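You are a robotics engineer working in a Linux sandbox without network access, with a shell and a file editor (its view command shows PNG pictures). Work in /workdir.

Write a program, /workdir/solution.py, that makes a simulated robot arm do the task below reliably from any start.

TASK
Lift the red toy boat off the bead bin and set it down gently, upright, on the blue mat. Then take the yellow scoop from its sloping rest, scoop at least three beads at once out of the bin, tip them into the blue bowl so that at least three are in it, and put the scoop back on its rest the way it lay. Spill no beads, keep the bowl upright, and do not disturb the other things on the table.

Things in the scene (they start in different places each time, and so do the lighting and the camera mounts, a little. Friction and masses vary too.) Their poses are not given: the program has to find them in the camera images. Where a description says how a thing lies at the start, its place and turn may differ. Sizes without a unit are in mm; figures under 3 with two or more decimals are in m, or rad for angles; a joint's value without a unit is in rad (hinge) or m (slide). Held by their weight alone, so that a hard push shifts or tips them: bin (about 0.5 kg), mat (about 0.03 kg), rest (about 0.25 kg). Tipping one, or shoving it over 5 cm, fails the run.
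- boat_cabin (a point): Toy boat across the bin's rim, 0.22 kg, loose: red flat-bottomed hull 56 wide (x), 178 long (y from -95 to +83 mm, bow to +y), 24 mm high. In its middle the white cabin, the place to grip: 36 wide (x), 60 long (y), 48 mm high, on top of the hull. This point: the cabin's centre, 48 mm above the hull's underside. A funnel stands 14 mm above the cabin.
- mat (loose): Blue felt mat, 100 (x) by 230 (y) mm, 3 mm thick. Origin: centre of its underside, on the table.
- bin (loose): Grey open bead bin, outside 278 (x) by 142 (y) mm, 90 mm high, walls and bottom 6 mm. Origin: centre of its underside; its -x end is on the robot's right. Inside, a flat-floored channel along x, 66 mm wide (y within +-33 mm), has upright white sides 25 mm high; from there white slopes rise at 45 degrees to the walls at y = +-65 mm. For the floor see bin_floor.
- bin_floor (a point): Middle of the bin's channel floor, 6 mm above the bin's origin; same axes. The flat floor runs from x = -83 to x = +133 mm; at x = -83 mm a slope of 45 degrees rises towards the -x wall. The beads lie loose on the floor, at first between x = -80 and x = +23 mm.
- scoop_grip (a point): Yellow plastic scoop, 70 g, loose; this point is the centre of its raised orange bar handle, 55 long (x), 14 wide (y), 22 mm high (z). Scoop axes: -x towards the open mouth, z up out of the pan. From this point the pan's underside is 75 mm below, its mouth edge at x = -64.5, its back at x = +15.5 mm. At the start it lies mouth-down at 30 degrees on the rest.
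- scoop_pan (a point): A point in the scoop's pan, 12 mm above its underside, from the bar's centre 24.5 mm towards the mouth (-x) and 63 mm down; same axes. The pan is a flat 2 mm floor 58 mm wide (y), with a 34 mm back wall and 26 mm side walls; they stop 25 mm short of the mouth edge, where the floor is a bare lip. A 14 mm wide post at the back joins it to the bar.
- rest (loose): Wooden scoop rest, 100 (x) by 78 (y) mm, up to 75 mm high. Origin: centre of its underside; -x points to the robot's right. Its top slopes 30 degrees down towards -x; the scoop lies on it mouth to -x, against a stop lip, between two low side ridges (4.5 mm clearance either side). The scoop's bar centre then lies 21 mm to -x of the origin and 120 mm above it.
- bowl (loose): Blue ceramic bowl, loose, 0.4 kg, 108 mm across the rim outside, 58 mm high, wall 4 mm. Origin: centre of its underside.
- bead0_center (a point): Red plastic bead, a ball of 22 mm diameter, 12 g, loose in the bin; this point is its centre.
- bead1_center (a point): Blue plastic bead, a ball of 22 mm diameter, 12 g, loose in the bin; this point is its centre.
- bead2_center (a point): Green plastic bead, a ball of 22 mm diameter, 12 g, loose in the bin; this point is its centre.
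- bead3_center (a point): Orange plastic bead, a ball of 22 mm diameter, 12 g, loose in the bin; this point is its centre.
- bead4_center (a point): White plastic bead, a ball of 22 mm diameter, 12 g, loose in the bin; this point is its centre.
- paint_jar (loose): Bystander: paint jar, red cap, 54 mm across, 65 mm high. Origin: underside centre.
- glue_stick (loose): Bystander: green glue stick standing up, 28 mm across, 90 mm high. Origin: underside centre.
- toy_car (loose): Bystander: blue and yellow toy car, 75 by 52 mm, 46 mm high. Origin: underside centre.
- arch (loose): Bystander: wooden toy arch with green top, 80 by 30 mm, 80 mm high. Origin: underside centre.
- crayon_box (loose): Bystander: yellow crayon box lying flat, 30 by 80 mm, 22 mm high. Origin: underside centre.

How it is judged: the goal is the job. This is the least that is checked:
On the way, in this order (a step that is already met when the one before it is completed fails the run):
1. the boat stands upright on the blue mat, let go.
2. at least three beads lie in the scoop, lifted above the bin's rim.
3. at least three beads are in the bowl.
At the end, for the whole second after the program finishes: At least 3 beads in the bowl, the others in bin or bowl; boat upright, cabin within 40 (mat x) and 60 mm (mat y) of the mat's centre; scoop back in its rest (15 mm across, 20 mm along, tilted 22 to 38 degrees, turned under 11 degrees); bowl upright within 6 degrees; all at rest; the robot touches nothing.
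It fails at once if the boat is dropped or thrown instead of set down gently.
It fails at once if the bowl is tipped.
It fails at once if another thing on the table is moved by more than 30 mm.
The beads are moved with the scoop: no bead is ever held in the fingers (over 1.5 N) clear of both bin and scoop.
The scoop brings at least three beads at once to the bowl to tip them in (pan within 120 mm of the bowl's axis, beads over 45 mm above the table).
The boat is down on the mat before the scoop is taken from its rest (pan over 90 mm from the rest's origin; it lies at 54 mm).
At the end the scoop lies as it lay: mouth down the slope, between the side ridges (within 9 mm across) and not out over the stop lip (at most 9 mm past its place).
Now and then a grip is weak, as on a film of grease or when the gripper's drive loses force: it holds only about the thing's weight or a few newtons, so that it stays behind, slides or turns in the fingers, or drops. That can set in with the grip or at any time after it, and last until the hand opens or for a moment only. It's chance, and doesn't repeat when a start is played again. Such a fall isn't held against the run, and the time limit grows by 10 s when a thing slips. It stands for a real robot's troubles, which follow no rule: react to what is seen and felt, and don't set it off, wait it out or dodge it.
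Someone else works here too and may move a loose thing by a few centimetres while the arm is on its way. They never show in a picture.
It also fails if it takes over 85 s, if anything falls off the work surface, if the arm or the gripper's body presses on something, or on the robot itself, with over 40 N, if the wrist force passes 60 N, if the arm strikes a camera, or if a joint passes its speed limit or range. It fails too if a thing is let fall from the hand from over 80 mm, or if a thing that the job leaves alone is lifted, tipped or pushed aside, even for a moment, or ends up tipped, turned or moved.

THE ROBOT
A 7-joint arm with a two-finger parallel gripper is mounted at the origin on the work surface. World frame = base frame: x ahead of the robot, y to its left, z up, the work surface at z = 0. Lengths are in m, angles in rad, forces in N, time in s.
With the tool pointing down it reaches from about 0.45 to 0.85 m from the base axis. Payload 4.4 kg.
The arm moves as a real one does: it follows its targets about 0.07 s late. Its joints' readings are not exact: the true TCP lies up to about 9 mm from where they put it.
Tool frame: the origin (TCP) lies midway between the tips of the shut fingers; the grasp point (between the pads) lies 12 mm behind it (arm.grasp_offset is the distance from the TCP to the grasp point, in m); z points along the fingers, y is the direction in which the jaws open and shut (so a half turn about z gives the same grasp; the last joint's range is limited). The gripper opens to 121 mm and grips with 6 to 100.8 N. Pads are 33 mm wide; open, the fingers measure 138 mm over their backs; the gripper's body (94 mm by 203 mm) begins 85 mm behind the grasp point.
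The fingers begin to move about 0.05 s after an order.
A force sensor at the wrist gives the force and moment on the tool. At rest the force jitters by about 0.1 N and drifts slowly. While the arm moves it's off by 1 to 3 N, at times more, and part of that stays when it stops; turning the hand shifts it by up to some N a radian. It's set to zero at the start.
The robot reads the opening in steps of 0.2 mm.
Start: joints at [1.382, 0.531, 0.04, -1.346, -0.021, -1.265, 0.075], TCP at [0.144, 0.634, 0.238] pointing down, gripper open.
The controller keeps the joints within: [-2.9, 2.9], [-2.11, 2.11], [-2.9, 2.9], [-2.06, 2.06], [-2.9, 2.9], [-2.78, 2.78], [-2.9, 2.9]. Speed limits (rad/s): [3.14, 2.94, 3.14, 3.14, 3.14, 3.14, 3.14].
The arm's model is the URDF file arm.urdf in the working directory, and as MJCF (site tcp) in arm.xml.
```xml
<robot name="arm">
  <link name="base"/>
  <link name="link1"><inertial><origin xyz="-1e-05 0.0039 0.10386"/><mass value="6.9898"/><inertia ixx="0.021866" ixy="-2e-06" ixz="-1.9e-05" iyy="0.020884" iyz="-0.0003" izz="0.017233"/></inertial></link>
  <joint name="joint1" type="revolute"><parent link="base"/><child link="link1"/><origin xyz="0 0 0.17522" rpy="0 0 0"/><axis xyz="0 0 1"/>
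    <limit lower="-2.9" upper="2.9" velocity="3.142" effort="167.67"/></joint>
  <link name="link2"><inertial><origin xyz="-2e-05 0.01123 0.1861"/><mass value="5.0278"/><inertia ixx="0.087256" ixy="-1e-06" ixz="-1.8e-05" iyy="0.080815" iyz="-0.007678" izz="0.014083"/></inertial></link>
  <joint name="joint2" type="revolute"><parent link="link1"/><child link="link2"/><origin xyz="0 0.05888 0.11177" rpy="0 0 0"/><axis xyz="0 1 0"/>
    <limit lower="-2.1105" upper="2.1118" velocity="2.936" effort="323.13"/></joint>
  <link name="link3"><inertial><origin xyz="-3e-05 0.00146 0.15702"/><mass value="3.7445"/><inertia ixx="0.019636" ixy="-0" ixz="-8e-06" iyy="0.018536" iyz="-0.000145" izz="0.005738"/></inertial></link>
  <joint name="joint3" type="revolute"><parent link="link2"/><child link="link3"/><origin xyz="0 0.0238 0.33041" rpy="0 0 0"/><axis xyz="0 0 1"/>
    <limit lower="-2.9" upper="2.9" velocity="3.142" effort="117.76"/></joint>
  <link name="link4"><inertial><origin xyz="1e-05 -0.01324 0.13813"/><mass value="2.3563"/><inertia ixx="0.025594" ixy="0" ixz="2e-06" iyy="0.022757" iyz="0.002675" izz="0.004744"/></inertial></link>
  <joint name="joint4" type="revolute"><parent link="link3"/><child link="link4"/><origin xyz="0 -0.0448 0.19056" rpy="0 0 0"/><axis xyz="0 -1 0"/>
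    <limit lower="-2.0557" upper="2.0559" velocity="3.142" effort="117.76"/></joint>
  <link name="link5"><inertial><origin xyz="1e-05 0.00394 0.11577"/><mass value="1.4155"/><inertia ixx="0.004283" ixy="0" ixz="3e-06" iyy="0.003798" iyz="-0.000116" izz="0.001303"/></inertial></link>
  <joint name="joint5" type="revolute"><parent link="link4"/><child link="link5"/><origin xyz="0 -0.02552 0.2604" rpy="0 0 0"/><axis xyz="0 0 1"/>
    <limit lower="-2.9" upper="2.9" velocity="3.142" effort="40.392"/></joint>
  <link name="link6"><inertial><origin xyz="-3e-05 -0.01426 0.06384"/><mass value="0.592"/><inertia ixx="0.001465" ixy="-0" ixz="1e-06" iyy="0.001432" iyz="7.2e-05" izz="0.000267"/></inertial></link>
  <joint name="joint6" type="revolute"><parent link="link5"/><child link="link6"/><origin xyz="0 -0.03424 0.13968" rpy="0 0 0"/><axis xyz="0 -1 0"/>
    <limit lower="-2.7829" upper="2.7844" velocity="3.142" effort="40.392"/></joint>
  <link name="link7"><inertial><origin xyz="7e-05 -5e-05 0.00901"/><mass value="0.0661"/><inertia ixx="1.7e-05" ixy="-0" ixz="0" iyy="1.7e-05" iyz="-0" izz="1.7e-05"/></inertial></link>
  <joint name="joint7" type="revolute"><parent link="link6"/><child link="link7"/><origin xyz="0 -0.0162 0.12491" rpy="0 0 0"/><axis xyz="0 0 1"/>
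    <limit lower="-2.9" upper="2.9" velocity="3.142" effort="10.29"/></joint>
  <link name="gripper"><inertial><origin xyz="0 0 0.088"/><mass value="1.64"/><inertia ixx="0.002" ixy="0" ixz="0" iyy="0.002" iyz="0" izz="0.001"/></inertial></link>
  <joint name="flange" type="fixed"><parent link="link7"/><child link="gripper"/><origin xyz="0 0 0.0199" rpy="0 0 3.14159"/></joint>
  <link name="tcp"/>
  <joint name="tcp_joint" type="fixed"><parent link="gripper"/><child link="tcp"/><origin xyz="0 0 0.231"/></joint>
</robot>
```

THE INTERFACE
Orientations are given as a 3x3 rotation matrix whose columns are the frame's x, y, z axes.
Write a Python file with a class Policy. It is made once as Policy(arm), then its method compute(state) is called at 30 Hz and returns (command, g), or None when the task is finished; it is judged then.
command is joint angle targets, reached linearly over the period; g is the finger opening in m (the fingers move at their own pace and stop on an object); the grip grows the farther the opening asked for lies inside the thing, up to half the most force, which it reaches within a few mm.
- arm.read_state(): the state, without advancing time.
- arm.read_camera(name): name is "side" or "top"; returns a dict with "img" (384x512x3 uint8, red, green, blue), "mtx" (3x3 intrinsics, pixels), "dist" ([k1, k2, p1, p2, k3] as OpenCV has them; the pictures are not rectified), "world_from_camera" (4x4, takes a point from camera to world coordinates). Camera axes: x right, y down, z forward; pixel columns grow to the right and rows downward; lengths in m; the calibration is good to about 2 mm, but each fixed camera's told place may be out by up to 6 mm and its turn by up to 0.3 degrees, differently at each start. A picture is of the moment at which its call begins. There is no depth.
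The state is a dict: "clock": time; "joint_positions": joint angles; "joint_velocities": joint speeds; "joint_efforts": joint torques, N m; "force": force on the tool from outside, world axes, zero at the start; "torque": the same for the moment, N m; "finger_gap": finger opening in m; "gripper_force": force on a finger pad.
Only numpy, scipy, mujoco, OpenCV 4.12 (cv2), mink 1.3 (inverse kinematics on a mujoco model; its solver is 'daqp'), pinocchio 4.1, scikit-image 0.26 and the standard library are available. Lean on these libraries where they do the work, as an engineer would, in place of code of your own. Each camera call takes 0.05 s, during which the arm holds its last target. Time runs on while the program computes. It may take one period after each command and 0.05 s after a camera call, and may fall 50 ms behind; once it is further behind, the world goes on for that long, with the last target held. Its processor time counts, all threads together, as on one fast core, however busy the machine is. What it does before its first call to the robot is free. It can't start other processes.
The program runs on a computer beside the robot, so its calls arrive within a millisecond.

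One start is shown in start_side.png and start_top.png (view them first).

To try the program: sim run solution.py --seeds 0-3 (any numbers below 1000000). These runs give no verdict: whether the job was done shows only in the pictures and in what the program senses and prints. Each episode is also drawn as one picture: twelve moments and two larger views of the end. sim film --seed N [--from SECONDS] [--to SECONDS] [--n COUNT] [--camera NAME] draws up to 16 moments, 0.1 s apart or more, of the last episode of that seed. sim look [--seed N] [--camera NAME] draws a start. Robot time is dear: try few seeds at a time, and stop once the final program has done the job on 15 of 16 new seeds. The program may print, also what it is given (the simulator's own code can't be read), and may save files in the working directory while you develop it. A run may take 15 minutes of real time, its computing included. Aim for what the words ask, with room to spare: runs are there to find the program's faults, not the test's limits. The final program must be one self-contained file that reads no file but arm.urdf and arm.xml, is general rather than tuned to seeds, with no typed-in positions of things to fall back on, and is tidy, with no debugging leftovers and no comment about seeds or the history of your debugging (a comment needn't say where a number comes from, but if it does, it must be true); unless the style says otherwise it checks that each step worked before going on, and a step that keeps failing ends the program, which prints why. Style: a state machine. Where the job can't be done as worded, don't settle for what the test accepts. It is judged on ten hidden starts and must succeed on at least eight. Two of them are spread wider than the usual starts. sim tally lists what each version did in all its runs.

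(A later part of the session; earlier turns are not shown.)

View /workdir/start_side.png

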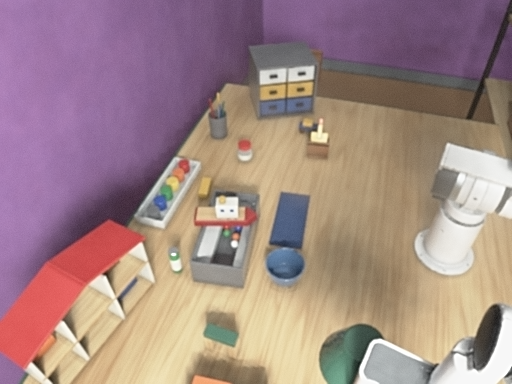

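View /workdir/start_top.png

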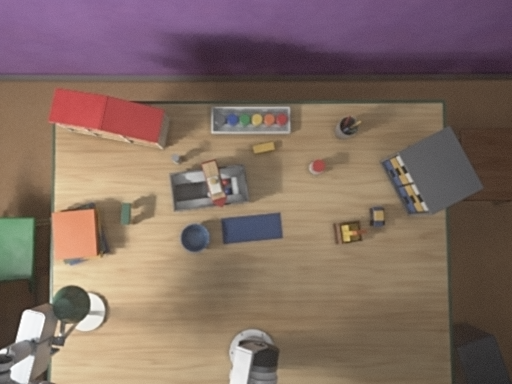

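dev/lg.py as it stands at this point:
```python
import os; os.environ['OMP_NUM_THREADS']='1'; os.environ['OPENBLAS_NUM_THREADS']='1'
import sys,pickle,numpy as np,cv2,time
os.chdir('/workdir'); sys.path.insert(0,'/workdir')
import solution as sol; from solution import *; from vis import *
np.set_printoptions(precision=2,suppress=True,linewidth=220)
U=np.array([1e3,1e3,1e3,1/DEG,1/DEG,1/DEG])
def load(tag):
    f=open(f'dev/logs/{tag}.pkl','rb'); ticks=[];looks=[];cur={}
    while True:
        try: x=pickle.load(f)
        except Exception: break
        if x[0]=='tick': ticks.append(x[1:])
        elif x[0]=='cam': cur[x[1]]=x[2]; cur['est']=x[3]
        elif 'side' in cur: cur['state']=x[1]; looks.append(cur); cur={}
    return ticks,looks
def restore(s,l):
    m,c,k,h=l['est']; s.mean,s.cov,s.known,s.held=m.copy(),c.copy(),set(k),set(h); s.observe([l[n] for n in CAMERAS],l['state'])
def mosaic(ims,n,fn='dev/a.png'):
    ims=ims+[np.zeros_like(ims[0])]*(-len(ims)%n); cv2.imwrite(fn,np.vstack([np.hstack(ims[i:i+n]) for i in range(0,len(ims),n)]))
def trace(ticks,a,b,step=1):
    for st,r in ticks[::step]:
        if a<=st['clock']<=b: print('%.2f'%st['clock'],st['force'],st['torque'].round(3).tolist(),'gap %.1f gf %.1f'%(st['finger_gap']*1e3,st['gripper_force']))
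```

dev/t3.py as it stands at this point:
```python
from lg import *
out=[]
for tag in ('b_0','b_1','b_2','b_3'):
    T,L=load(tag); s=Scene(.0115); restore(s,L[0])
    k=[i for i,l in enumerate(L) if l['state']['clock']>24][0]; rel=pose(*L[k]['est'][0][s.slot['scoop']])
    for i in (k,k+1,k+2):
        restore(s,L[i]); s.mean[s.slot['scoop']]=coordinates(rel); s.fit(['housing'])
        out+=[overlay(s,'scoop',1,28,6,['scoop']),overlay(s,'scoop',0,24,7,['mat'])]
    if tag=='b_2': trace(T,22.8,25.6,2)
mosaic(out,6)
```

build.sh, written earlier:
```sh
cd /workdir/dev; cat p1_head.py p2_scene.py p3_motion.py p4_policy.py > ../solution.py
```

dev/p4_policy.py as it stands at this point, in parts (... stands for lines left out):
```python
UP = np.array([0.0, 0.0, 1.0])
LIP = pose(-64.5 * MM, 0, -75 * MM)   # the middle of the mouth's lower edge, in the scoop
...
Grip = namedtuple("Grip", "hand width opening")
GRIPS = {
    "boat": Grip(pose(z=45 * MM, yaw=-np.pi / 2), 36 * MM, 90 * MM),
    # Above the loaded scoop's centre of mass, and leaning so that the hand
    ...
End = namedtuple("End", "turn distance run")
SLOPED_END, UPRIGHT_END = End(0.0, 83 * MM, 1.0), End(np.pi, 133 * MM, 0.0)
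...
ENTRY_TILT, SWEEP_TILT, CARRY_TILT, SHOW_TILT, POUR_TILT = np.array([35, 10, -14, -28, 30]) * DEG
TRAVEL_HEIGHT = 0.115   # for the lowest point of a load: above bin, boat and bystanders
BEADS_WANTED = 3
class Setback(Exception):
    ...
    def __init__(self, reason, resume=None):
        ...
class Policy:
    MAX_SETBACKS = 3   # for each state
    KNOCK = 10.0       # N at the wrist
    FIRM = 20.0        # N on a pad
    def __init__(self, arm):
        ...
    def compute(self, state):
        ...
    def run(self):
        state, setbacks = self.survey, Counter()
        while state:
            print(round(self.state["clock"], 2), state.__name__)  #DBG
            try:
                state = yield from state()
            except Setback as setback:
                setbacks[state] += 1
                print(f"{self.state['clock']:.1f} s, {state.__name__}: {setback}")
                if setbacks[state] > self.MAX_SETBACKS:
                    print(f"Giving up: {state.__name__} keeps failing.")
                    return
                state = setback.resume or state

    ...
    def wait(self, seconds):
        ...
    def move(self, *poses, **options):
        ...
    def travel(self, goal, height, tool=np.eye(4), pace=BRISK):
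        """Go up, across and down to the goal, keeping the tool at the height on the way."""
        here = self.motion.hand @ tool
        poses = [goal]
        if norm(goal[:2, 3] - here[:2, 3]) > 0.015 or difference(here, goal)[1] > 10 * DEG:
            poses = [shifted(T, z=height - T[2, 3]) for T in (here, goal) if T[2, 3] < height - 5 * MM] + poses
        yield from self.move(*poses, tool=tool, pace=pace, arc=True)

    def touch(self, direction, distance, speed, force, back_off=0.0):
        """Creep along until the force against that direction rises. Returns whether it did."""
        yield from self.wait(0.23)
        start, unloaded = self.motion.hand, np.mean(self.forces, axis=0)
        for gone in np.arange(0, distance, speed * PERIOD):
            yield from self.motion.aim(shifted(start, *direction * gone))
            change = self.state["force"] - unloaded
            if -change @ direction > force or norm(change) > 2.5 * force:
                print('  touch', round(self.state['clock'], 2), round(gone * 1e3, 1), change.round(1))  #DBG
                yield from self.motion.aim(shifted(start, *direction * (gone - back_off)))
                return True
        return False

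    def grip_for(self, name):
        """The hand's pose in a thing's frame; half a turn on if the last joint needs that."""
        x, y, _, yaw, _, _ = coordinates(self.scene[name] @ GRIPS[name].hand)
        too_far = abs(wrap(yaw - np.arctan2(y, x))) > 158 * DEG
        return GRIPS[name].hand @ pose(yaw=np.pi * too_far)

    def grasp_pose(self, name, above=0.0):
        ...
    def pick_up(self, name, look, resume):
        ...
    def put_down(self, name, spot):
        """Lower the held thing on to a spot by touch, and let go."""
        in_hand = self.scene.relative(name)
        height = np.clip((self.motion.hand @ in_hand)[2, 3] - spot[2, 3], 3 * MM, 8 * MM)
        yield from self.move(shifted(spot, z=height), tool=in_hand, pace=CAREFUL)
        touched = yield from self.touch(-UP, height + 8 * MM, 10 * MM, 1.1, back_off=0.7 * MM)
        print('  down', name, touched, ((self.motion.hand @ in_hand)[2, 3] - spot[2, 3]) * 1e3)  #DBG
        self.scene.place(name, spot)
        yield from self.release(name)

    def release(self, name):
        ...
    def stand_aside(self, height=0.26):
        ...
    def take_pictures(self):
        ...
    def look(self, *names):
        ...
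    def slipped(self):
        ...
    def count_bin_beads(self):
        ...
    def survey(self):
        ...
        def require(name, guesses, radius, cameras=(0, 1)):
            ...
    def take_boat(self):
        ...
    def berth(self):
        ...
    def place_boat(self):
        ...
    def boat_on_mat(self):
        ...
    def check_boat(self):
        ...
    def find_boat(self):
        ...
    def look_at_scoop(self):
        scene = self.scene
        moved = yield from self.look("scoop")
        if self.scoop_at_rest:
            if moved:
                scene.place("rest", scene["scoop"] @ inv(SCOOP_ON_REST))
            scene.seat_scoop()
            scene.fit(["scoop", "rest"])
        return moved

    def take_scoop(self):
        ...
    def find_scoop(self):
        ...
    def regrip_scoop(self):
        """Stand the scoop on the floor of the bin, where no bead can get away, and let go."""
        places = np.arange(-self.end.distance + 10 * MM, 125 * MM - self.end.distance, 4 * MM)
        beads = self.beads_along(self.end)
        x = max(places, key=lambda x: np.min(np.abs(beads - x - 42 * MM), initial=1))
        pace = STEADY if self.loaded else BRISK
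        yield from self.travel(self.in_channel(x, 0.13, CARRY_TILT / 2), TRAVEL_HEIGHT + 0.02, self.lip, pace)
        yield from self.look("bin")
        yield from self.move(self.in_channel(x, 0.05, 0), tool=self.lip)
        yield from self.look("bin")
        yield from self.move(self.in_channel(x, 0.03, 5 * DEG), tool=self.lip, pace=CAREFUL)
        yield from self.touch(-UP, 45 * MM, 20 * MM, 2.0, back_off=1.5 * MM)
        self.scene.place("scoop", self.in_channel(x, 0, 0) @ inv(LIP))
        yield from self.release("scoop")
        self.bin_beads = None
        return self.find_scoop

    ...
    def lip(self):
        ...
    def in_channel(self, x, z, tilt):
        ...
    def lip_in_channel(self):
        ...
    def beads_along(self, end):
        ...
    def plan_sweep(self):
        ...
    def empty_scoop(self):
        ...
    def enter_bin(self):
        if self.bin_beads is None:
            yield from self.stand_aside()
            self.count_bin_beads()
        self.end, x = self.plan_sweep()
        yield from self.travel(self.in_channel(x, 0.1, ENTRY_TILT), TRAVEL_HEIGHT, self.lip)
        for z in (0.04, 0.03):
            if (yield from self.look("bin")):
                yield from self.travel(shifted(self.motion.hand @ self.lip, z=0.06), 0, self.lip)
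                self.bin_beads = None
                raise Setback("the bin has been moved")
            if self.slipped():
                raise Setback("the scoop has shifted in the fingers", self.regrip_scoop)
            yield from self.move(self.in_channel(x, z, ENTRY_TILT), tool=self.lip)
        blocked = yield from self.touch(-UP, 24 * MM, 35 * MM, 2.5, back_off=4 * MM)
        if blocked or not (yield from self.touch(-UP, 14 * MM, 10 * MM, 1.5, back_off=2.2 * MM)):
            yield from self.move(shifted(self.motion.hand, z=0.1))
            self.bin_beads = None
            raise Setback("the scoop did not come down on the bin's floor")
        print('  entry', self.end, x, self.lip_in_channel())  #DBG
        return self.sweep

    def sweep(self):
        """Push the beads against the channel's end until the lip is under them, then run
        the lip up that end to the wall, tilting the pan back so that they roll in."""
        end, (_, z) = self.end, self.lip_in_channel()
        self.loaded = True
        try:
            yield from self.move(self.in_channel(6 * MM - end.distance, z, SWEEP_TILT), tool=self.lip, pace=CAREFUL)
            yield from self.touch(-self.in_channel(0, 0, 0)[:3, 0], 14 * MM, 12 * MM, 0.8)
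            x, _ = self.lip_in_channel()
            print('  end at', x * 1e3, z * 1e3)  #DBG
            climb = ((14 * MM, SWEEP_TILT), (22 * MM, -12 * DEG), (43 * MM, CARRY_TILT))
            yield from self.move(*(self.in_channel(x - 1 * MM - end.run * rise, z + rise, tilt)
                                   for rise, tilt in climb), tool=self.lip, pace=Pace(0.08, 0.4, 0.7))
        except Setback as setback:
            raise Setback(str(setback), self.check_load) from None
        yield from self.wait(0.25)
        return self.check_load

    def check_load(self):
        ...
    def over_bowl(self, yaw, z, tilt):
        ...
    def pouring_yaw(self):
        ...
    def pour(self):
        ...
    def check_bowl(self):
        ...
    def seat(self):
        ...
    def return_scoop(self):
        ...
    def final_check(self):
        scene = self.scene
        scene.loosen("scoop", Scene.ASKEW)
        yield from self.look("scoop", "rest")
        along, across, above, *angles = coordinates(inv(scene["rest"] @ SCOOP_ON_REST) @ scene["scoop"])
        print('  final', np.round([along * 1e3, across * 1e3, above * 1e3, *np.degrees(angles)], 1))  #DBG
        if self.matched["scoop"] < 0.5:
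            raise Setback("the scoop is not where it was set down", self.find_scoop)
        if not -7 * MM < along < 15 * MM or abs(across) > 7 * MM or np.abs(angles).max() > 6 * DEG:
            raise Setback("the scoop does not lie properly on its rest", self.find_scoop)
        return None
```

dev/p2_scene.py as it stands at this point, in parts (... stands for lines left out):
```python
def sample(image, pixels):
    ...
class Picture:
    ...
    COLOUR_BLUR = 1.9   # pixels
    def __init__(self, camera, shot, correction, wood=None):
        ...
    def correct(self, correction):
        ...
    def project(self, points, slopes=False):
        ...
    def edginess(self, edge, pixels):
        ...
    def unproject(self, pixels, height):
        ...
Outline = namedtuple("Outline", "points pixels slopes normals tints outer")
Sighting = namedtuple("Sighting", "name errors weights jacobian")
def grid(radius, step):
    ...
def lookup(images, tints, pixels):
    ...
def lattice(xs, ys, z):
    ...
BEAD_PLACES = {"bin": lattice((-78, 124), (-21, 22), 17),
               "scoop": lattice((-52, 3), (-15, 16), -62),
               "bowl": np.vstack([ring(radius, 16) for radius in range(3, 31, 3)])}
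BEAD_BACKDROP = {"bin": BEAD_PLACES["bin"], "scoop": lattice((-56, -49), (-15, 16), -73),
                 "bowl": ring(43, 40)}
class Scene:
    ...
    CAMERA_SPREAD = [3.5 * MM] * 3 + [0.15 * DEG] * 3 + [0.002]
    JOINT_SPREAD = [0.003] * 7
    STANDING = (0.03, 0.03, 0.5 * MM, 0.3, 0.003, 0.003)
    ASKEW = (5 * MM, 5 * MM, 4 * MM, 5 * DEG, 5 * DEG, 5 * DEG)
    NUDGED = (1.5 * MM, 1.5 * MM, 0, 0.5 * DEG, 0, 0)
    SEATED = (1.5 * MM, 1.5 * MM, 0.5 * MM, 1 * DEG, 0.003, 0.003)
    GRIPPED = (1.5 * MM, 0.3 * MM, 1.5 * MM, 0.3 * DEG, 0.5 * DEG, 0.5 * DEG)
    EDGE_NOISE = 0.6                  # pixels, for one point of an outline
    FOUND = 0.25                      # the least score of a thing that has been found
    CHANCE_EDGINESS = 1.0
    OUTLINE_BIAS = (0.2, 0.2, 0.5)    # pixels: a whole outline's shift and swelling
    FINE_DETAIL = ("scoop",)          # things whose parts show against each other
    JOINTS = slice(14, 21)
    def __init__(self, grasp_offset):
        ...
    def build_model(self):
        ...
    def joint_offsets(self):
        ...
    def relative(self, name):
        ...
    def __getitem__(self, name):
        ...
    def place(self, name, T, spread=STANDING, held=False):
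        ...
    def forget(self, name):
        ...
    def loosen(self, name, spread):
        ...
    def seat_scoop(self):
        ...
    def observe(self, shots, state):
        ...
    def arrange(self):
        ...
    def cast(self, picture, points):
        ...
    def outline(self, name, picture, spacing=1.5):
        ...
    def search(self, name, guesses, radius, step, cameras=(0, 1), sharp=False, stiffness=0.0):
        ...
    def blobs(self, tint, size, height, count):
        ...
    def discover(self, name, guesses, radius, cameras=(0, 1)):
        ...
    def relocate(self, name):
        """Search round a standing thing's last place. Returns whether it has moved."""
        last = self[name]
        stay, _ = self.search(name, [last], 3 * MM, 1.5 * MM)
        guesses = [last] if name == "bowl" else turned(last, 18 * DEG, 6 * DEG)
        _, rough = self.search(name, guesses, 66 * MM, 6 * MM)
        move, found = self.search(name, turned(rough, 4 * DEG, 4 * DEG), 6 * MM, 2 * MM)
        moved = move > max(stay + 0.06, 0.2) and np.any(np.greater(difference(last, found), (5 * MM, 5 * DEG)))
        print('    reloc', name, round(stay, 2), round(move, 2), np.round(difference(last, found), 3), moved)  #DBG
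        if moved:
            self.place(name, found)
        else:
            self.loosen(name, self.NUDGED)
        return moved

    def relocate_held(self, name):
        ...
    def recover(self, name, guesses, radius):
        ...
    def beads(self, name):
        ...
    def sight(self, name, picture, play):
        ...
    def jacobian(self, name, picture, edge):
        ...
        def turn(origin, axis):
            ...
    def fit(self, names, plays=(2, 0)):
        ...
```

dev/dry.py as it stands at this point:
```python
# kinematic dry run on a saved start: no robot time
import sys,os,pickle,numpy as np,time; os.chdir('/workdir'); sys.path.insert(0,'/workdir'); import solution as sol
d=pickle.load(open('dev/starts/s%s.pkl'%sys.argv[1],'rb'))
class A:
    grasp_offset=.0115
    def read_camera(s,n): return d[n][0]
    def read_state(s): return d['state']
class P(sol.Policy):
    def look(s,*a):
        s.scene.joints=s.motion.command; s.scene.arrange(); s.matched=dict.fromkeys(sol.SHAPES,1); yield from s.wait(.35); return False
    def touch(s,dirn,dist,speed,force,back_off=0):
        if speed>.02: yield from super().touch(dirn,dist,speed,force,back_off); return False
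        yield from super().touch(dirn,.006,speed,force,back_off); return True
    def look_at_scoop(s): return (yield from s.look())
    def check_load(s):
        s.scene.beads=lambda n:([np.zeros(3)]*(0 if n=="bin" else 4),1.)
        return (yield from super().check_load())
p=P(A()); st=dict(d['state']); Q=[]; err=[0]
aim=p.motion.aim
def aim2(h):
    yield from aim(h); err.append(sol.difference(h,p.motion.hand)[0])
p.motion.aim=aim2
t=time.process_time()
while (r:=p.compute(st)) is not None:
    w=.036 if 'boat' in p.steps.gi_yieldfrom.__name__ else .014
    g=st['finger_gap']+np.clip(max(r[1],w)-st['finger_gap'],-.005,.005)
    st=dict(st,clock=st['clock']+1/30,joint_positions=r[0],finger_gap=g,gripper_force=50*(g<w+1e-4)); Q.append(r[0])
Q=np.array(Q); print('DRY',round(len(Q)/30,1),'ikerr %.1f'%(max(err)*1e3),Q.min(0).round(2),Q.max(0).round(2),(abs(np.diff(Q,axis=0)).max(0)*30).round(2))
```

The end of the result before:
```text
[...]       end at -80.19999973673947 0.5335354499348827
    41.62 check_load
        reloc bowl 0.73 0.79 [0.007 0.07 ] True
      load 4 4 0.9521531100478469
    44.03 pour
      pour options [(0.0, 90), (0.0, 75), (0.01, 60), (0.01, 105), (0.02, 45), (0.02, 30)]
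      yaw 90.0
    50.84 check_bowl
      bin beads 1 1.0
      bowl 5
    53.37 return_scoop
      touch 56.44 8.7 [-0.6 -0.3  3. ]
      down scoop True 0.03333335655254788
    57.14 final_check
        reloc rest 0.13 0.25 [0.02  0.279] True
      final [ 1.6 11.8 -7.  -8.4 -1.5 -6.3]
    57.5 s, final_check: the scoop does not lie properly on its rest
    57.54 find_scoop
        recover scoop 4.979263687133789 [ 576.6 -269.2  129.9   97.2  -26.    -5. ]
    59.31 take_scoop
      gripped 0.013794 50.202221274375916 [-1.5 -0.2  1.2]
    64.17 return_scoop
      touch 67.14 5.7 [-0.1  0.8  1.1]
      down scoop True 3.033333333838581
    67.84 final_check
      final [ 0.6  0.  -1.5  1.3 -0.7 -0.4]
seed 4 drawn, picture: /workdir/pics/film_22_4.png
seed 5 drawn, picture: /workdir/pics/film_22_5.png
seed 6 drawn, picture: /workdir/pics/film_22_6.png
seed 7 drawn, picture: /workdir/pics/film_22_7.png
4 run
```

```bash
cd /workdir/dev; cat > t3.py <<'E'
from lg import *
for tag,a,b in (('c_7',20.7,25.2),('c_6',22.6,25.4)):
    T,L=load(tag); s=Scene(.0115); l=[l for l in L if l['state']['clock']<a][-1]; restore(s,l); m=Motion(s); lip=s.relative('scoop')@LIP
    for st,r in T[::2]:
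        if a<=st['clock']<=b:
            c=coordinates(inv(s['bin'])@m.hand_at(st['joint_positions'])@lip)*U; c2=coordinates(inv(s['bin'])@m.hand_at(r[0])@lip)*U
            print('%.2f'%st['clock'],'act',(c[[0,1,2,4]]-[0,0,6,0]).round(1),'cmd',(c2[[0,1,2]]-[0,0,6]).round(1),'F',(s['bin'][:3,:3].T@st['force']).round(1))
E
python t3.py; cd ..; sim film --seed 6 --from 23 --to 26 --n 12 --camera top
```

```text
20.73 act [ 57.7  -0.5   0.7 -35.5] cmd [57.7 -0.5 -0.2] F [-0.   0.1 -0.6]
20.79 act [ 57.7  -0.5   0.  -35.5] cmd [57.7 -0.5 -0.9] F [-0.  -0.1 -0.6]
20.86 act [ 57.7  -0.5  -0.7 -35.5] cmd [57.7 -0.5 -1.6] F [ 0.1 -0.2 -0.5]
20.93 act [ 57.8  -0.5  -1.3 -35.5] cmd [57.7 -0.5  0.3] F [-0.7  1.   5.4]
20.99 act [ 57.8  -0.5  -1.2 -35.5] cmd [57.7 -0.5  0.3] F [-0.9  0.2  1. ]
21.06 act [ 57.8  -0.4  -0.6 -35.5] cmd [57.1 -0.5  0.3] F [-0.1  0.1 -0.3]
21.12 act [ 57.3  -0.3  -0.5 -35.5] cmd [55.8 -0.5  0.3] F [ 0.2  0.  -0.6]
21.19 act [ 55.8  -0.2  -0.6 -35.3] cmd [53.5 -0.5  0.3] F [-0.1  0.1 -0.7]
21.26 act [ 53.6   0.1  -0.5 -34.9] cmd [50.1 -0.5  0.3] F [-0.  -0.1 -0.9]
21.32 act [ 50.7   0.4  -0.3 -34.3] cmd [45.4 -0.5  0.3] F [ 0.4  0.2 -0.8]
21.39 act [ 46.7   0.   -0.1 -33.5] cmd [39.5 -0.5  0.3] F [ 0.4 -0.  -1. ]
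21.46 act [ 41.6  -0.4   0.2 -32.5] cmd [32.5 -0.5  0.3] F [ 0.2  0.3 -0.5]
21.52 act [ 35.3  -0.8   0.4 -31.3] cmd [24.5 -0.4  0.3] F [-0.1 -0.1 -0.6]
21.59 act [ 28.   -0.9   0.5 -29.9] cmd [15.7 -0.4  0.3] F [ 0.   0.2 -1.3]
21.66 act [ 19.7  -0.9   0.6 -28.3] cmd [ 6.2 -0.4  0.3] F [ 0.7 -0.3 -0.9]
21.73 act [ 10.6  -0.8   0.6 -26.6] cmd [-3.6 -0.4  0.2] F [-0.7 -0.3 -1. ]
21.79 act [  0.9  -0.8   0.6 -24.8] cmd [-13.6  -0.3   0.2] F [-0.  -0.3 -1. ]
21.86 act [ -8.9  -0.8   0.7 -22.9] cmd [-23.5  -0.3   0.2] F [-0.2 -0.1 -0.2]
21.93 act [-18.8  -0.8   0.7 -21.1] cmd [-33.   -0.3   0.2] F [ 0.2 -0.1 -1. ]
21.99 act [-28.3  -1.    1.1 -19.3] cmd [-41.9  -0.3   0.2] F [ 0.6  0.4 -0.4]
22.06 act [-37.2  -1.3   1.3 -17.6] cmd [-50.   -0.2   0.2] F [-0.2 -0.  -0.5]
22.12 act [-45.5  -1.5   1.4 -16. ] cmd [-57.1  -0.2   0.2] F [-0.3 -0.  -1.1]
22.19 act [-52.9  -1.8   1.3 -14.6] cmd [-63.2  -0.2   0.2] F [ 0.4 -0.1 -0.8]
22.26 act [-59.2  -1.9   1.2 -13.4] cmd [-68.   -0.2   0.2] F [-0.1 -0.  -0.9]
22.32 act [-64.5  -1.8   1.1 -12.5] cmd [-71.6  -0.2   0.2] F [-0.2 -0.  -1. ]
22.39 act [-68.7  -1.6   0.9 -11.7] cmd [-74.   -0.2   0.2] F [ 0.1  0.  -1. ]
22.46 act [-71.8  -1.2   0.7 -11.1] cmd [-75.4  -0.2   0.2] F [-0.2  0.  -1.4]
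22.52 act [-73.9  -0.9   0.5 -10.8] cmd [-76.   -0.2   0.2] F [-0.1  0.1 -1.1]
22.59 act [-75.   -0.7   0.4 -10.6] cmd [-76.1  -0.2   0.2] F [ 0.2  0.  -1.2]
22.66 act [-75.5  -0.5   0.3 -10.5] cmd [-76.1  -0.2   0.2] F [ 0.3 -0.  -1.3]
22.73 act [-75.7  -0.5   0.3 -10.5] cmd [-76.1  -0.2   0.2] F [ 0.3 -0.  -1.2]
22.79 act [-75.8  -0.4   0.3 -10.5] cmd [-76.1  -0.2   0.2] F [ 0.5  0.1 -1.1]
22.86 act [-75.9  -0.4   0.3 -10.5] cmd [-76.1  -0.2   0.2] F [ 0.4 -0.  -1.2]
22.93 act [-75.9  -0.3   0.3 -10.5] cmd [-76.5  -0.2   0.2] F [ 0.5 -0.1 -1.2]
22.99 act [-76.   -0.2   0.2 -10.5] cmd [-77.3  -0.2   0.2] F [ 0.5 -0.1 -1. ]
23.06 act [-76.6   0.    0.1 -10.5] cmd [-78.1  -0.2   0.2] F [ 0.6  0.3 -1.3]
23.12 act [-77.6   0.2   0.  -10.5] cmd [-78.9  -0.2   0.2] F [ 0.6  0.2 -0.2]
23.19 act [-78.7   0.3  -0.  -10.5] cmd [-79.3  -0.2   0.2] F [1.4 0.1 1.2]
23.26 act [-79.6   0.3  -0.1 -10.4] cmd [-79.5  -0.2   0.4] F [0.7 0.1 1.4]
23.32 act [-80.1   0.3   0.  -10.4] cmd [-80.8  -0.2   1.5] F [ 0.5 -0.1 -0.7]
23.39 act [-80.7   0.2   0.5 -10.5] cmd [-83.2  -0.2   3.8] F [ 0.6  0.3 -1.9]
23.46 act [-82.3   0.2   2.  -10.5] cmd [-86.5  -0.2   6.9] F [ 0.9  0.1 -2.2]
23.52 act [-85.4   0.8   4.8 -10.5] cmd [-89.8  -0.1  10. ] F [ 0.9 -0.1 -1.9]
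23.59 act [-89.1   0.8   8.3 -10.5] cmd [-92.5  -0.1  12.5] F [ 0.3 -0.1 -0.8]
23.66 act [-92.3   0.3  11.8 -10.4] cmd [-94.1  -0.1  14. ] F [-0.6  0.  -0.6]
23.73 act [-95.   -0.1  14.2 -10.2] cmd [-94.7  -0.1  14.6] F [ 0.1  0.3 -0.4]
23.79 act [-97.   -0.5  15.6  -9.6] cmd [-95.2  -0.1  15.1] F [-1.1  0.1 -1. ]
23.86 act [-97.9  -0.7  16.4  -8.4] cmd [-95.9  -0.1  15.7] F [-0.5 -0.  -1.5]
23.93 act [-98.3  -0.6  16.9  -6.8] cmd [-96.7  -0.1  16.5] F [-0.8  0.2 -1.3]
23.99 act [-98.5  -0.6  17.6  -4.8] cmd [-97.6  -0.1  17.4] F [-0.4 -0.  -1.2]
24.06 act [-98.6  -0.6  18.3  -2.4] cmd [-98.5  -0.1  18.3] F [-0.3 -0.2 -1.2]
24.12 act [-98.7  -0.6  19.1   0.1] cmd [-99.5  -0.1  19.2] F [-0.3  0.  -1.3]
24.19 act [-98.9  -0.6  19.7   2.7] cmd [-100.3   -0.1   20.1] F [ 0.1 -0.6 -0.9]
24.26 act [-99.1  -0.5  20.2   5.1] cmd [-101.1   -0.1   20.8] F [ 0.5 -0.4 -0.9]
24.32 act [-99.4  -0.3  20.5   7.3] cmd [-101.7   -0.1   21.4] F [ 0.5 -0.  -1.2]
24.39 act [-99.8  -0.2  20.6   9. ] cmd [-102.6   -0.1   22.3] F [ 0.6  0.  -1.5]
24.46 act [-100.5    0.    21.    10.3] cmd [-104.3   -0.1   24. ] F [ 0.5  0.1 -2. ]
24.52 act [-102.     0.2   22.1   11.2] cmd [-107.    -0.1   26.7] F [ 0.6  0.  -2.1]
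24.59 act [-104.7    0.2   24.5   11.7] cmd [-110.4   -0.1   30.1] F [ 0.6 -0.2 -2.2]
24.66 act [-108.     0.    28.    12.1] cmd [-114.1   -0.1   33.8] F [ 0.1  0.4 -1.9]
24.73 act [-111.8   -0.6   32.4   12.5] cmd [-117.7   -0.1   37.4] F [ 0.1  0.2 -1.6]
24.79 act [-115.9   -1.1   36.8   12.8] cmd [-120.5   -0.1   40.2] F [-0.1 -0.2 -1.1]
24.86 act [-119.5   -1.    40.2   13.1] cmd [-122.4   -0.1   42.1] F [ 0.   0.1 -0.7]
24.93 act [-122.    -0.9   42.5   13.3] cmd [-123.2   -0.1   42.9] F [-0.2 -0.2 -1.1]
24.99 act [-123.4   -0.7   43.5   13.4] cmd [-123.3   -0.1   43. ] F [-0.2  0.  -1.1]
25.06 act [-123.8   -0.5   43.6   13.5] cmd [-123.3   -0.1   43. ] F [ 0.1  0.2 -1.4]
25.12 act [-123.9   -0.4   43.6   13.5] cmd [-123.3   -0.1   43. ] F [-0.   0.2 -1.6]
25.19 act [-123.9   -0.4   43.6   13.5] cmd [-123.3   -0.1   43. ] F [ 0.1  0.1 -1.6]
22.63 act [-76.3  -0.1   1.5 -10.2] cmd [-76.5  -0.    1.3] F [ 0.4  0.4 -1.2]
22.70 act [-76.3  -0.1   1.4 -10.2] cmd [-77.3  -0.    1.3] F [ 0.4  0.1 -1. ]
22.77 act [-76.5  -0.    1.3 -10.2] cmd [-78.1  -0.    1.3] F [ 0.6  0.3 -1. ]
22.83 act [-77.2   0.1   1.2 -10.2] cmd [-78.9  -0.    1.3] F [ 0.7  0.  -1.3]
22.90 act [-78.2   0.1   1.1 -10.1] cmd [-79.7  -0.    1.3] F [ 0.6  0.3 -1.1]
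22.97 act [-79.4   0.2   1.  -10.1] cmd [-80.5  -0.    1.3] F [ 0.6  0.1 -1. ]
23.03 act [-80.5   0.3   0.9 -10.1] cmd [-81.3   0.    1.3] F [ 0.1  0.2 -0.9]
23.10 act [-81.6   0.3   0.8 -10.1] cmd [-82.1   0.    1.3] F [ 0.2  0.2 -0.9]
23.17 act [-82.5   0.4   0.8 -10.1] cmd [-82.9   0.    1.3] F [ 0.3  0.4 -1.1]
23.23 act [-83.2   0.2   0.9 -10.1] cmd [-83.7   0.    1.3] F [ 0.5 -0.1 -1. ]
23.30 act [-83.7   0.1   1.1 -10.2] cmd [-84.5   0.    1.3] F [ 0.7  0.4 -1. ]
23.37 act [-84.4   0.1   1.2 -10.2] cmd [-85.3   0.    1.3] F [ 0.9  0.3 -1.3]
23.43 act [-84.8  -0.    1.2 -10.2] cmd [-85.3   0.    1.3] F [3.  0.8 0.2]
23.50 act [-84.8  -0.1   1.3 -10.2] cmd [-86.    0.    1.9] F [ 2.4  0.8 -0.4]
23.57 act [-85.   -0.2   1.5 -10.2] cmd [-87.9   0.    3.7] F [ 2.7  0.4 -0.4]
23.63 act [-86.   -0.3   2.4 -10.2] cmd [-90.8   0.    6.4] F [ 3.9 -0.4 -0.2]
23.70 act [-88.4   0.3   4.5 -10.2] cmd [-94.2   0.1   9.6] F [ 3.7  0.3 -0.5]
23.77 act [-92.    0.5   7.8 -10.2] cmd [-97.3   0.1  12.5] F [ 3.3  0.6 -0.3]
23.83 act [-95.8   0.3  11.4 -10.2] cmd [-99.5   0.1  14.5] F [2.8 0.6 0.1]
23.90 act [-98.7  -0.1  14.3 -10.1] cmd [-100.5    0.1   15.5] F [2.7 0.4 0.6]
23.97 act [-101.2   -0.4   16.1   -9.7] cmd [-101.     0.1   15.9] F [ 1.6 -0.   0.3]
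24.03 act [-103.    -0.8   17.3   -8.8] cmd [-101.5    0.1   16.5] F [2.  0.4 0.1]
24.10 act [-103.9   -1.3   18.2   -7.4] cmd [-102.3    0.1   17.2] F [ 1.  -0.1 -0.4]
24.17 act [-104.6   -1.5   19.    -5.5] cmd [-103.1    0.1   18.1] F [ 0.4  0.3 -0.4]
24.23 act [-105.5   -1.4   19.8   -3.3] cmd [-104.1    0.1   19. ] F [ 0.   0.1 -1. ]
24.30 act [-106.1   -0.8   20.4   -0.8] cmd [-105.     0.1   19.9] F [ 0.1 -0.2 -0.5]
24.37 act [-106.6   -0.3   21.     1.8] cmd [-105.9    0.1   20.8] F [ 0.3  0.  -0.8]
24.43 act [-106.9   -0.2   21.5    4.4] cmd [-106.8    0.1   21.6] F [ 0.4  0.3 -1.4]
24.50 act [-107.    -0.1   21.9    6.7] cmd [-107.4    0.1   22.2] F [ 0.4  0.2 -1.4]
24.57 act [-107.2    0.    22.1    8.6] cmd [-108.1    0.1   22.9] F [ 0.6 -0.1 -1.2]
24.63 act [-107.6    0.2   22.3   10.1] cmd [-109.4    0.2   24.2] F [ 1.4  0.3 -1.5]
24.70 act [-108.5    0.3   22.9   11.2] cmd [-111.6    0.2   26.4] F [ 1.1  0.3 -1.9]
24.77 act [-110.4    0.4   24.6   11.9] cmd [-114.6    0.2   29.5] F [ 1.1  0.6 -2. ]
24.83 act [-113.3    0.4   27.5   12.3] cmd [-118.3    0.2   33.1] F [ 1.1  0.6 -1.9]
24.90 act [-116.8    0.1   31.4   12.7] cmd [-122.     0.2   36.8] F [ 0.8 -0.1 -1.6]
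24.97 act [-120.8   -0.4   36.    13. ] cmd [-125.3    0.2   40.1] F [-0.2 -0.3 -1.3]
25.03 act [-124.6   -0.7   40.1   13.3] cmd [-127.6    0.2   42.4] F [-0.3  0.1 -1.2]
25.10 act [-127.7   -0.7   43.    13.6] cmd [-129.     0.2   43.7] F [ 0.1 -0.4 -1.1]
25.17 act [-129.6   -0.5   44.6   13.8] cmd [-129.3    0.2   44.1] F [ 0.1 -0.2 -1. ]
25.23 act [-130.4   -0.3   45.1   13.8] cmd [-129.3    0.2   44.1] F [ 0.   0.1 -1.2]
25.30 act [-130.4   -0.1   45.    13.9] cmd [-129.3    0.2   44.1] F [ 0.  -0.1 -1.2]
25.37 act [-130.1   -0.1   44.9   13.8] cmd [-129.3    0.2   44.1] F [ 0.2 -0.3 -1.2]
picture: /workdir/pics/part_2_6.png
```

```bash
cd /workdir/dev; grep -A3 'bead bin' out_c.txt | grep -B2 'bin beads 1'; cat > t3.py <<'E'
from lg import *
out=[]
for tag,t in (('c_4',27),('c_5',25),('c_6',26),('c_7',26),('c_7',42)):
    T,L=load(tag); s=Scene(.0115)
    k=[i for i,l in enumerate(L) if l['state']['clock']>t][0]
    for i in (k-1,k,k+1):
        restore(s,L[i]); out+=[overlay(s,'bin',1,56,3,['mat']),overlay(s,'bin',0,42,4,['mat'])]
mosaic(out,6)
E
python t3.py
```

View /workdir/dev/a.png

```text
          bead bin [120.  18.  17.] [0.31 0.18] 0.11
          bead bin [18. -9. 17.] [-0. -0.] 0.13
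      bin beads 1 1.0
--
          bead bin [ 60. -12.  17.] [0.01 0.01] 1.07
          bead bin [15. -6. 17.] [ 0. -0.] 0.19
      bin beads 1 1.0
--
          bead bin [123.  15.  17.] [0.21 0.13] 0.04
          bead bin [48. -9. 17.] [-0.01 -0.01] 0.21
      bin beads 1 1.0
--
          bead bin [120.  18.  17.] [-0.23  0.2 ] -0.12
          bead bin [42. -9. 17.] [-0.  0.] 0.21
      bin beads 1 1.0
```

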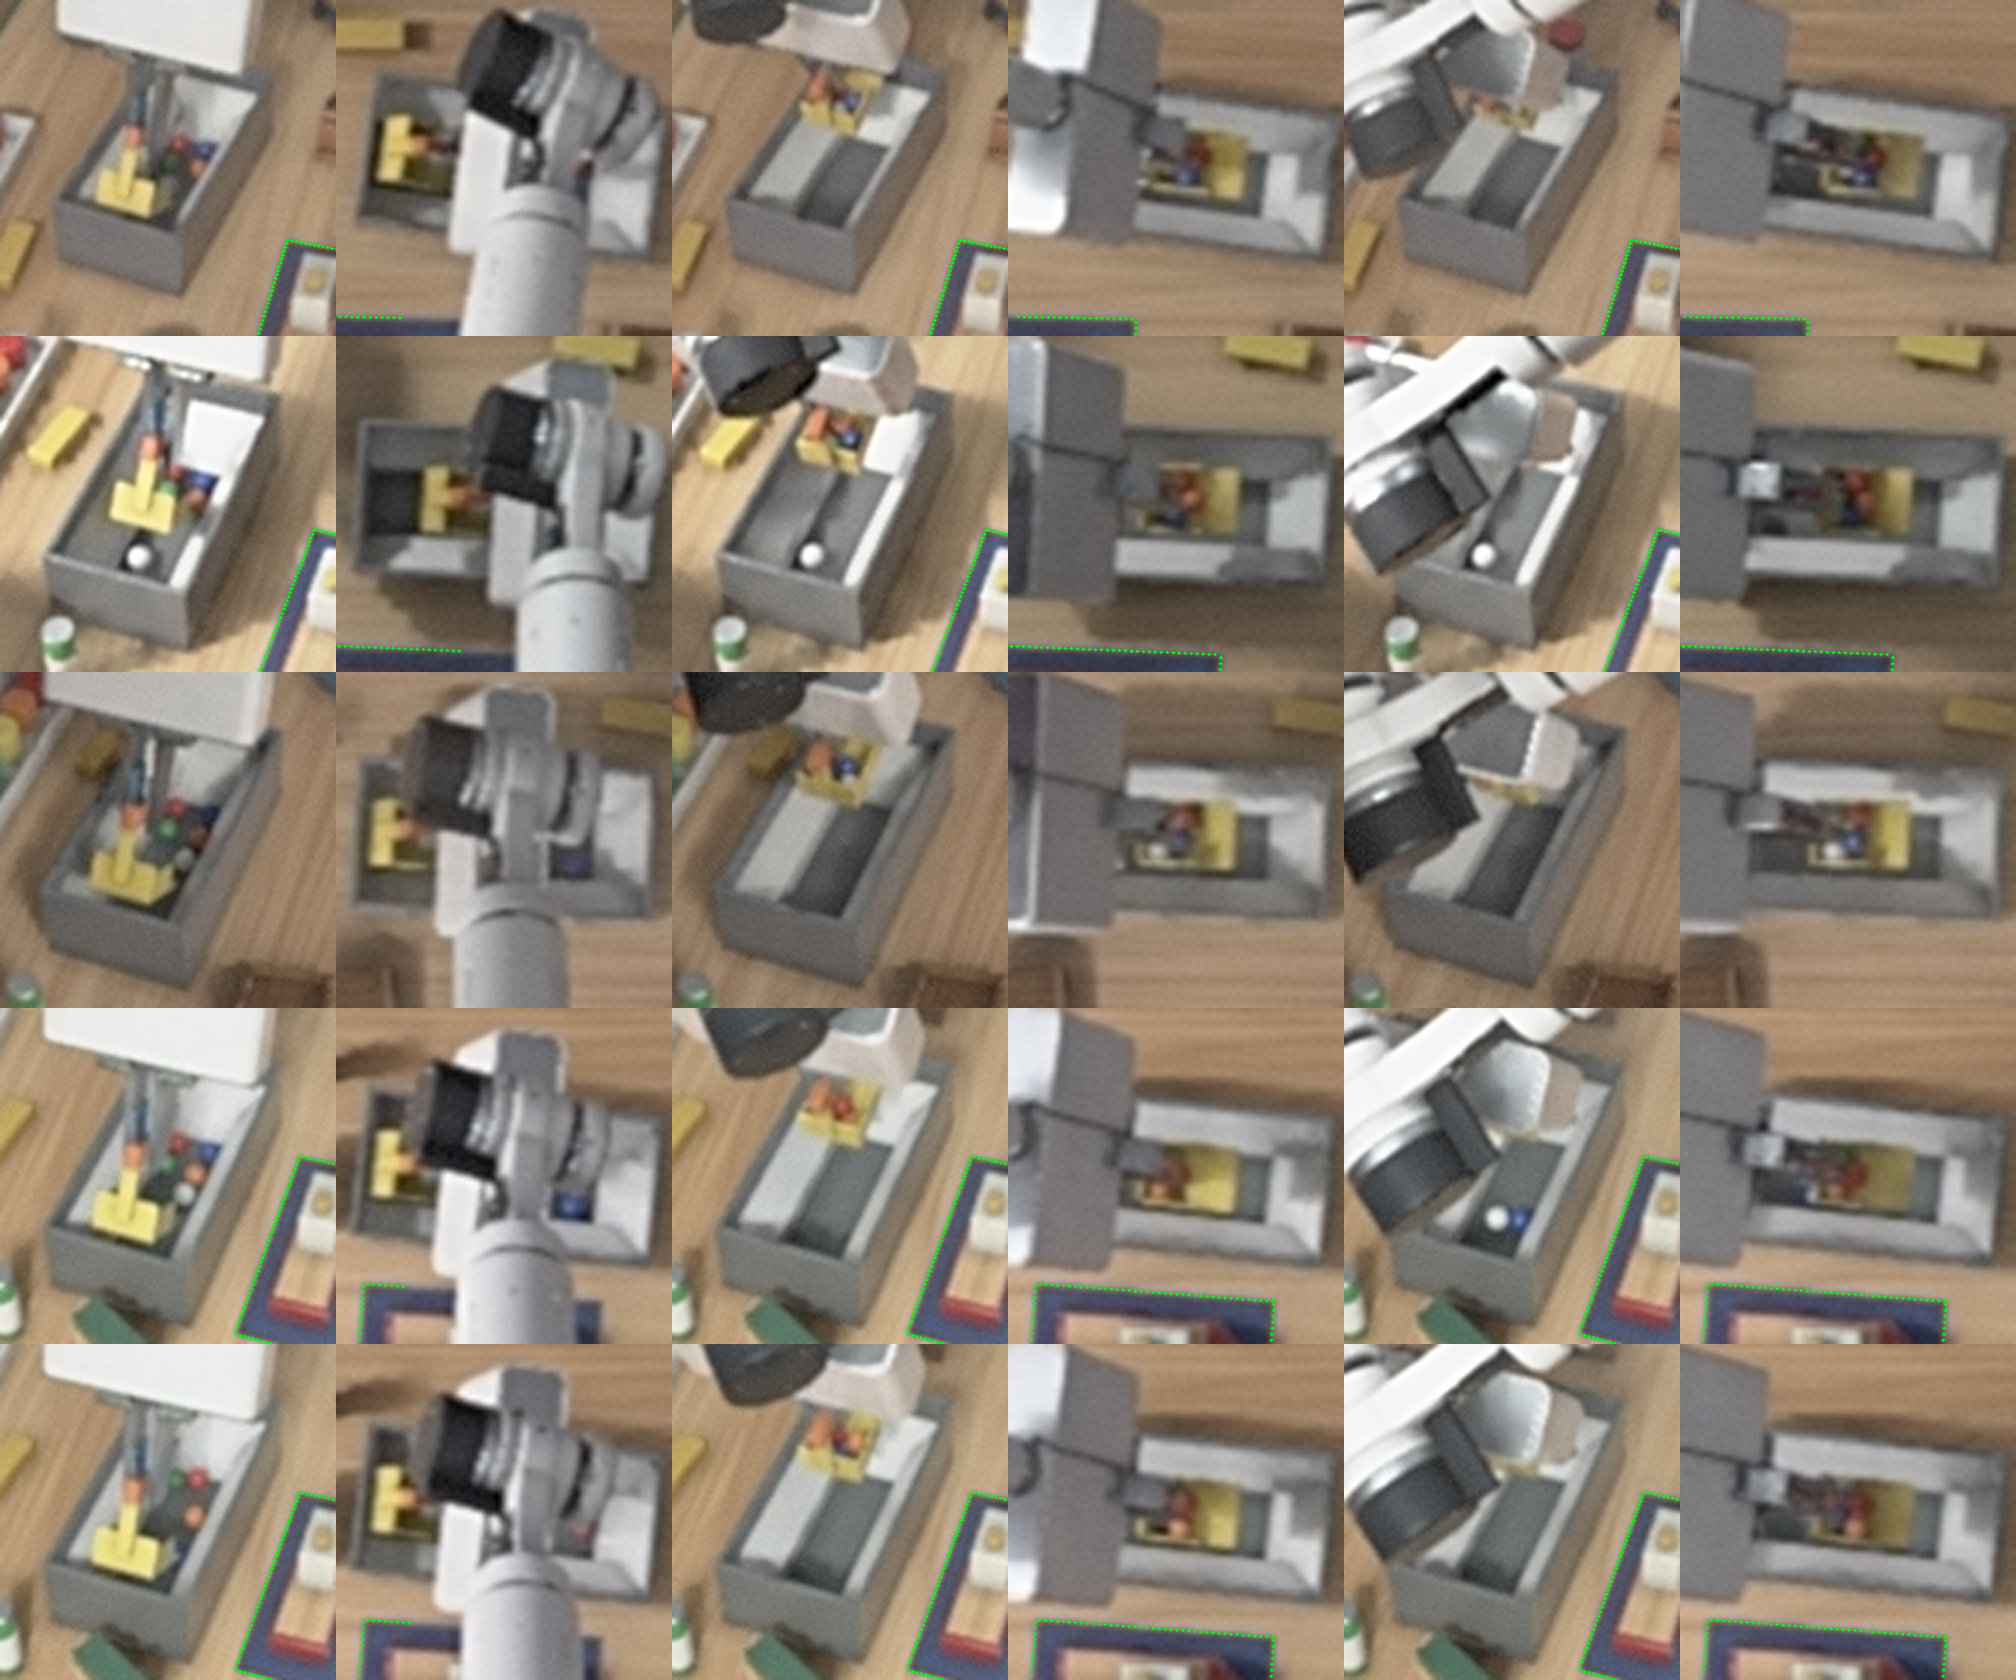

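```bash
cd /workdir/dev; python - <<'E'
s=open('p4_policy.py').read()
s=s.replace('''    def touch(self, direction, distance, speed, force, back_off=0.0):
        """Creep along until the force against that direction rises. Returns whether it did."""
''','''    def touch(self, direction, distance, speed, felt, back_off=0.0):
        """Creep along until felt(change of force) is true. Returns whether it came true."""
''').replace("if -change @ direction > force or norm(change) > 2.5 * force:","if felt(change):")
s=s.replace('''        touched = yield from self.touch(-UP, height + 8 * MM, 10 * MM, 1.1, back_off=0.7 * MM)
''','''        touched = yield from self.lower(height + 8 * MM, 6 * MM, 1.1, back_off=0.5 * MM)
''')
s=s.replace('''    def grip_for(''','''    def lower(self, distance, speed, force, back_off):
        return (yield from self.touch(-UP, distance, speed,
                                      lambda change: change[2] > force or norm(change) > 3 * force, back_off))

    def grip_for(''')
s=s.replace("self.touch(-UP, 45 * MM, 20 * MM, 2.0, back_off=1.5 * MM)","self.lower(45 * MM, 20 * MM, 2.0, back_off=1.5 * MM)")
s=s.replace("self.touch(-UP, 24 * MM, 35 * MM, 2.5, back_off=4 * MM)","self.lower(24 * MM, 35 * MM, 2.5, back_off=4 * MM)")
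s=s.replace("self.touch(-UP, 14 * MM, 10 * MM, 1.5, back_off=2.2 * MM)","self.lower(14 * MM, 10 * MM, 1.5, back_off=3 * MM)")
a=s.index("            yield from self.move(self.in_channel(6 * MM - end.distance"); b=s.index("        except Setback as setback:\n            raise Setback(str")
s=s[:a]+'''            yield from self.move(self.in_channel(3 * MM - end.distance, z, SWEEP_TILT), tool=self.lip, pace=CAREFUL)
            # Rubbing on the floor holds the lip back too, but pushes it up much more.
            yield from self.touch(-backward, 12 * MM, 12 * MM, lambda change: change @ (backward - 0.5 * UP) > 0.7)
            x, _ = self.lip_in_channel()
            print('  end at', x * 1e3, z * 1e3)  #DBG
            for climb in ([(14 * MM, SWEEP_TILT), (21 * MM, -12 * DEG)], [(42 * MM, -20 * DEG)]):
                yield from self.move(*(self.in_channel(x - 1 * MM - end.run * rise, z + rise, tilt)
                                       for rise, tilt in climb), tool=self.lip, pace=Pace(0.08, 0.4, 0.7))
                yield from self.wait(0.25)
'''+s[b:]
s=s.replace('''from None
        yield from self.wait(0.25)
''','from None\n')
s=s.replace("        self.loaded = True\n        try:","        backward, self.loaded = self.in_channel(0, 0, 0)[:3, 0], True\n        try:")
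s=s.replace('yield from self.look("scoop", "rest")','yield from self.look("scoop")')
open('p4_policy.py','w').write(s)
s=open('p2_scene.py').read()
s=s.replace("move > max(stay + 0.06, 0.2)","move > max(stay + 0.08, self.FOUND)")
open('p2_scene.py','w').write(s)
s=open('dry.py').read()
s=s.replace("def touch(s,dirn,dist,speed,force,back_off=0)","def touch(s,dirn,dist,speed,force,back_off=0)")
E
sh build.sh; cat > t9.py <<'E'
from lg import *
import re,io,contextlib
from multiprocessing import Pool
def job(a):
    tag,seed=a; txt=open(f'dev/out_{tag}.txt').read().split(f'seed {seed}: ran')[1].split('\nseed ')[0]
    names=[[n for n in re.findall(r"'(\w+)': \(",l)] for l in txt.split('\n') if l.startswith('      look')]
    T,L=load(f'{tag}_{seed}'); s=Scene(.0115); restore(s,L[0]); r=np.random.default_rng(seed); out=[]
    for l,ns in zip(L[1:],names):
        for n in ns:
            if n in l['est'][3] or (tag=='b' and l['state']['clock']>24): continue
            with contextlib.redirect_stdout(io.StringIO()) as f:
                restore(s,l); s.fit(['housing'],(6,0)); s.relocate(n); s.fit([n]); truth=s[n]; res=[]
                for k in range(4):
                    restore(s,l); s.fit(['housing'],(6,0)); a=r.uniform(0,6.28); d=r.uniform(.012,.055); dv=np.array([d*np.cos(a),d*np.sin(a),0,r.uniform(-.15,.15)*(k%2),0,0])
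                    s.mean[s.slot[n]]=coordinates(truth)+dv
                    if n=='scoop': s.mean[s.slot['rest']]+=dv
                    s.arrange(); mv=s.relocate(n)
                    if n=='scoop' and mv: s.place('rest',s['scoop']@inv(SCOOP_ON_REST)); s.seat_scoop(); s.fit(['scoop','rest'])
                    s.fit([n]); e=(coordinates(s[n])-coordinates(truth))*U; res.append((np.hypot(*e[:2]),abs(e[3])*(n!='bowl'),d*1e3))
            res=np.array(res); bad=(res[:,0]>3)|(res[:,1]>2.5)
            out.append((n,bad.sum(),'%s_%d %.1f %s %s'%(tag,seed,l['state']['clock'],n,res[bad].round(1).tolist())+' '+f.getvalue().split('\n')[0]))
    return out
if __name__=='__main__':
    import sys
    R=sum(Pool(4).map(job,eval(sys.argv[1])),[])
    for n,b,t in R:
        if b: print(t)
    for n in SHAPES: print(n,sum(b for m,b,_ in R if m==n),'of',4*sum(m==n for m,_,_ in R))
E
time python t9.py "[('b',i) for i in range(4)]+[('c',i) for i in range(4,8)]"
```

```text
b_1 16.9 bin [[3.3, 1.7, 23.1]]     reloc bin 0.58 0.58 [0. 0.] False
c_4 37.9 rest [[11.0, 0.6, 23.1], [10.6, 0.7, 40.8]]     reloc rest 0.28 0.29 [0.   0.07] False
c_4 41.7 rest [[32.0, 0.6, 34.8], [38.5, 0.3, 38.9]]     reloc rest 0.22 0.24 [0.   0.17] False
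c_5 2.9 boat [[6.1, 0.6, 13.9]]     reloc boat 0.42 0.42 [0. 0.] False
c_5 17.0 bin [[5.6, 2.9, 24.0], [5.5, 2.8, 51.9]]     reloc bin 0.52 0.52 [0.01 0.07] False
c_5 37.6 rest [[2.7, 3.7, 33.0], [3.1, 4.8, 43.5], [2.8, 4.1, 25.9], [3.1, 4.6, 27.7]]     reloc rest 0.52 0.58 [0.01 0.1 ] False
c_6 13.2 scoop [[4.4, 6.3, 32.5]]     reloc scoop 0.41 0.41 [0.   0.17] False
c_6 14.2 scoop [[2.0, 2.6, 24.9]]     reloc scoop 0.42 0.41 [0.  0.1] False
c_6 40.0 rest [[4.7, 5.5, 35.0]]     reloc rest 0.31 0.36 [0.   0.17] False
c_7 53.8 rest [[45.0, 0.0, 46.6], [48.6, 6.7, 49.3], [4.0, 0.3, 13.1], [35.1, 6.7, 36.2]]     reloc rest 0.14 0.15 [0.  0.1] False
c_7 54.6 rest [[17.2, 0.0, 22.9], [15.4, 1.3, 16.3], [35.5, 0.2, 40.5], [27.1, 0.7, 28.0]]     reloc rest 0.13 0.15 [0.01 0.  ] False
c_7 57.4 rest [[3.4, 0.1, 15.5], [25.2, 4.7, 25.2], [10.3, 0.5, 20.0], [29.7, 3.7, 28.1]]     reloc rest 0.13 0.25 [0.02 0.28] False
c_7 64.8 rest [[12.6, 1.5, 19.9], [44.0, 1.7, 43.0], [24.8, 0.2, 30.1], [36.8, 1.0, 35.3]]     reloc rest 0.16 0.19 [0.01 0.21] False
c_7 65.7 rest [[42.9, 0.0, 43.0], [52.5, 1.7, 51.5], [39.6, 0.8, 44.7], [38.7, 6.1, 42.6]]     reloc rest 0.15 0.16 [0.01 0.1 ] False
c_7 68.1 rest [[9.7, 0.6, 14.9], [27.0, 3.1, 25.5], [28.8, 0.3, 31.6], [49.1, 6.9, 50.2]]     reloc rest 0.13 0.15 [0.02 0.21] False
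mat 0 of 88
bowl 0 of 68
bin 3 of 120
boat 1 of 96
rest 33 of 60
scoop 2 of 92
housing 0 of 0

real	0m16.836s
user	0m52.700s
sys	0m0.335s
```

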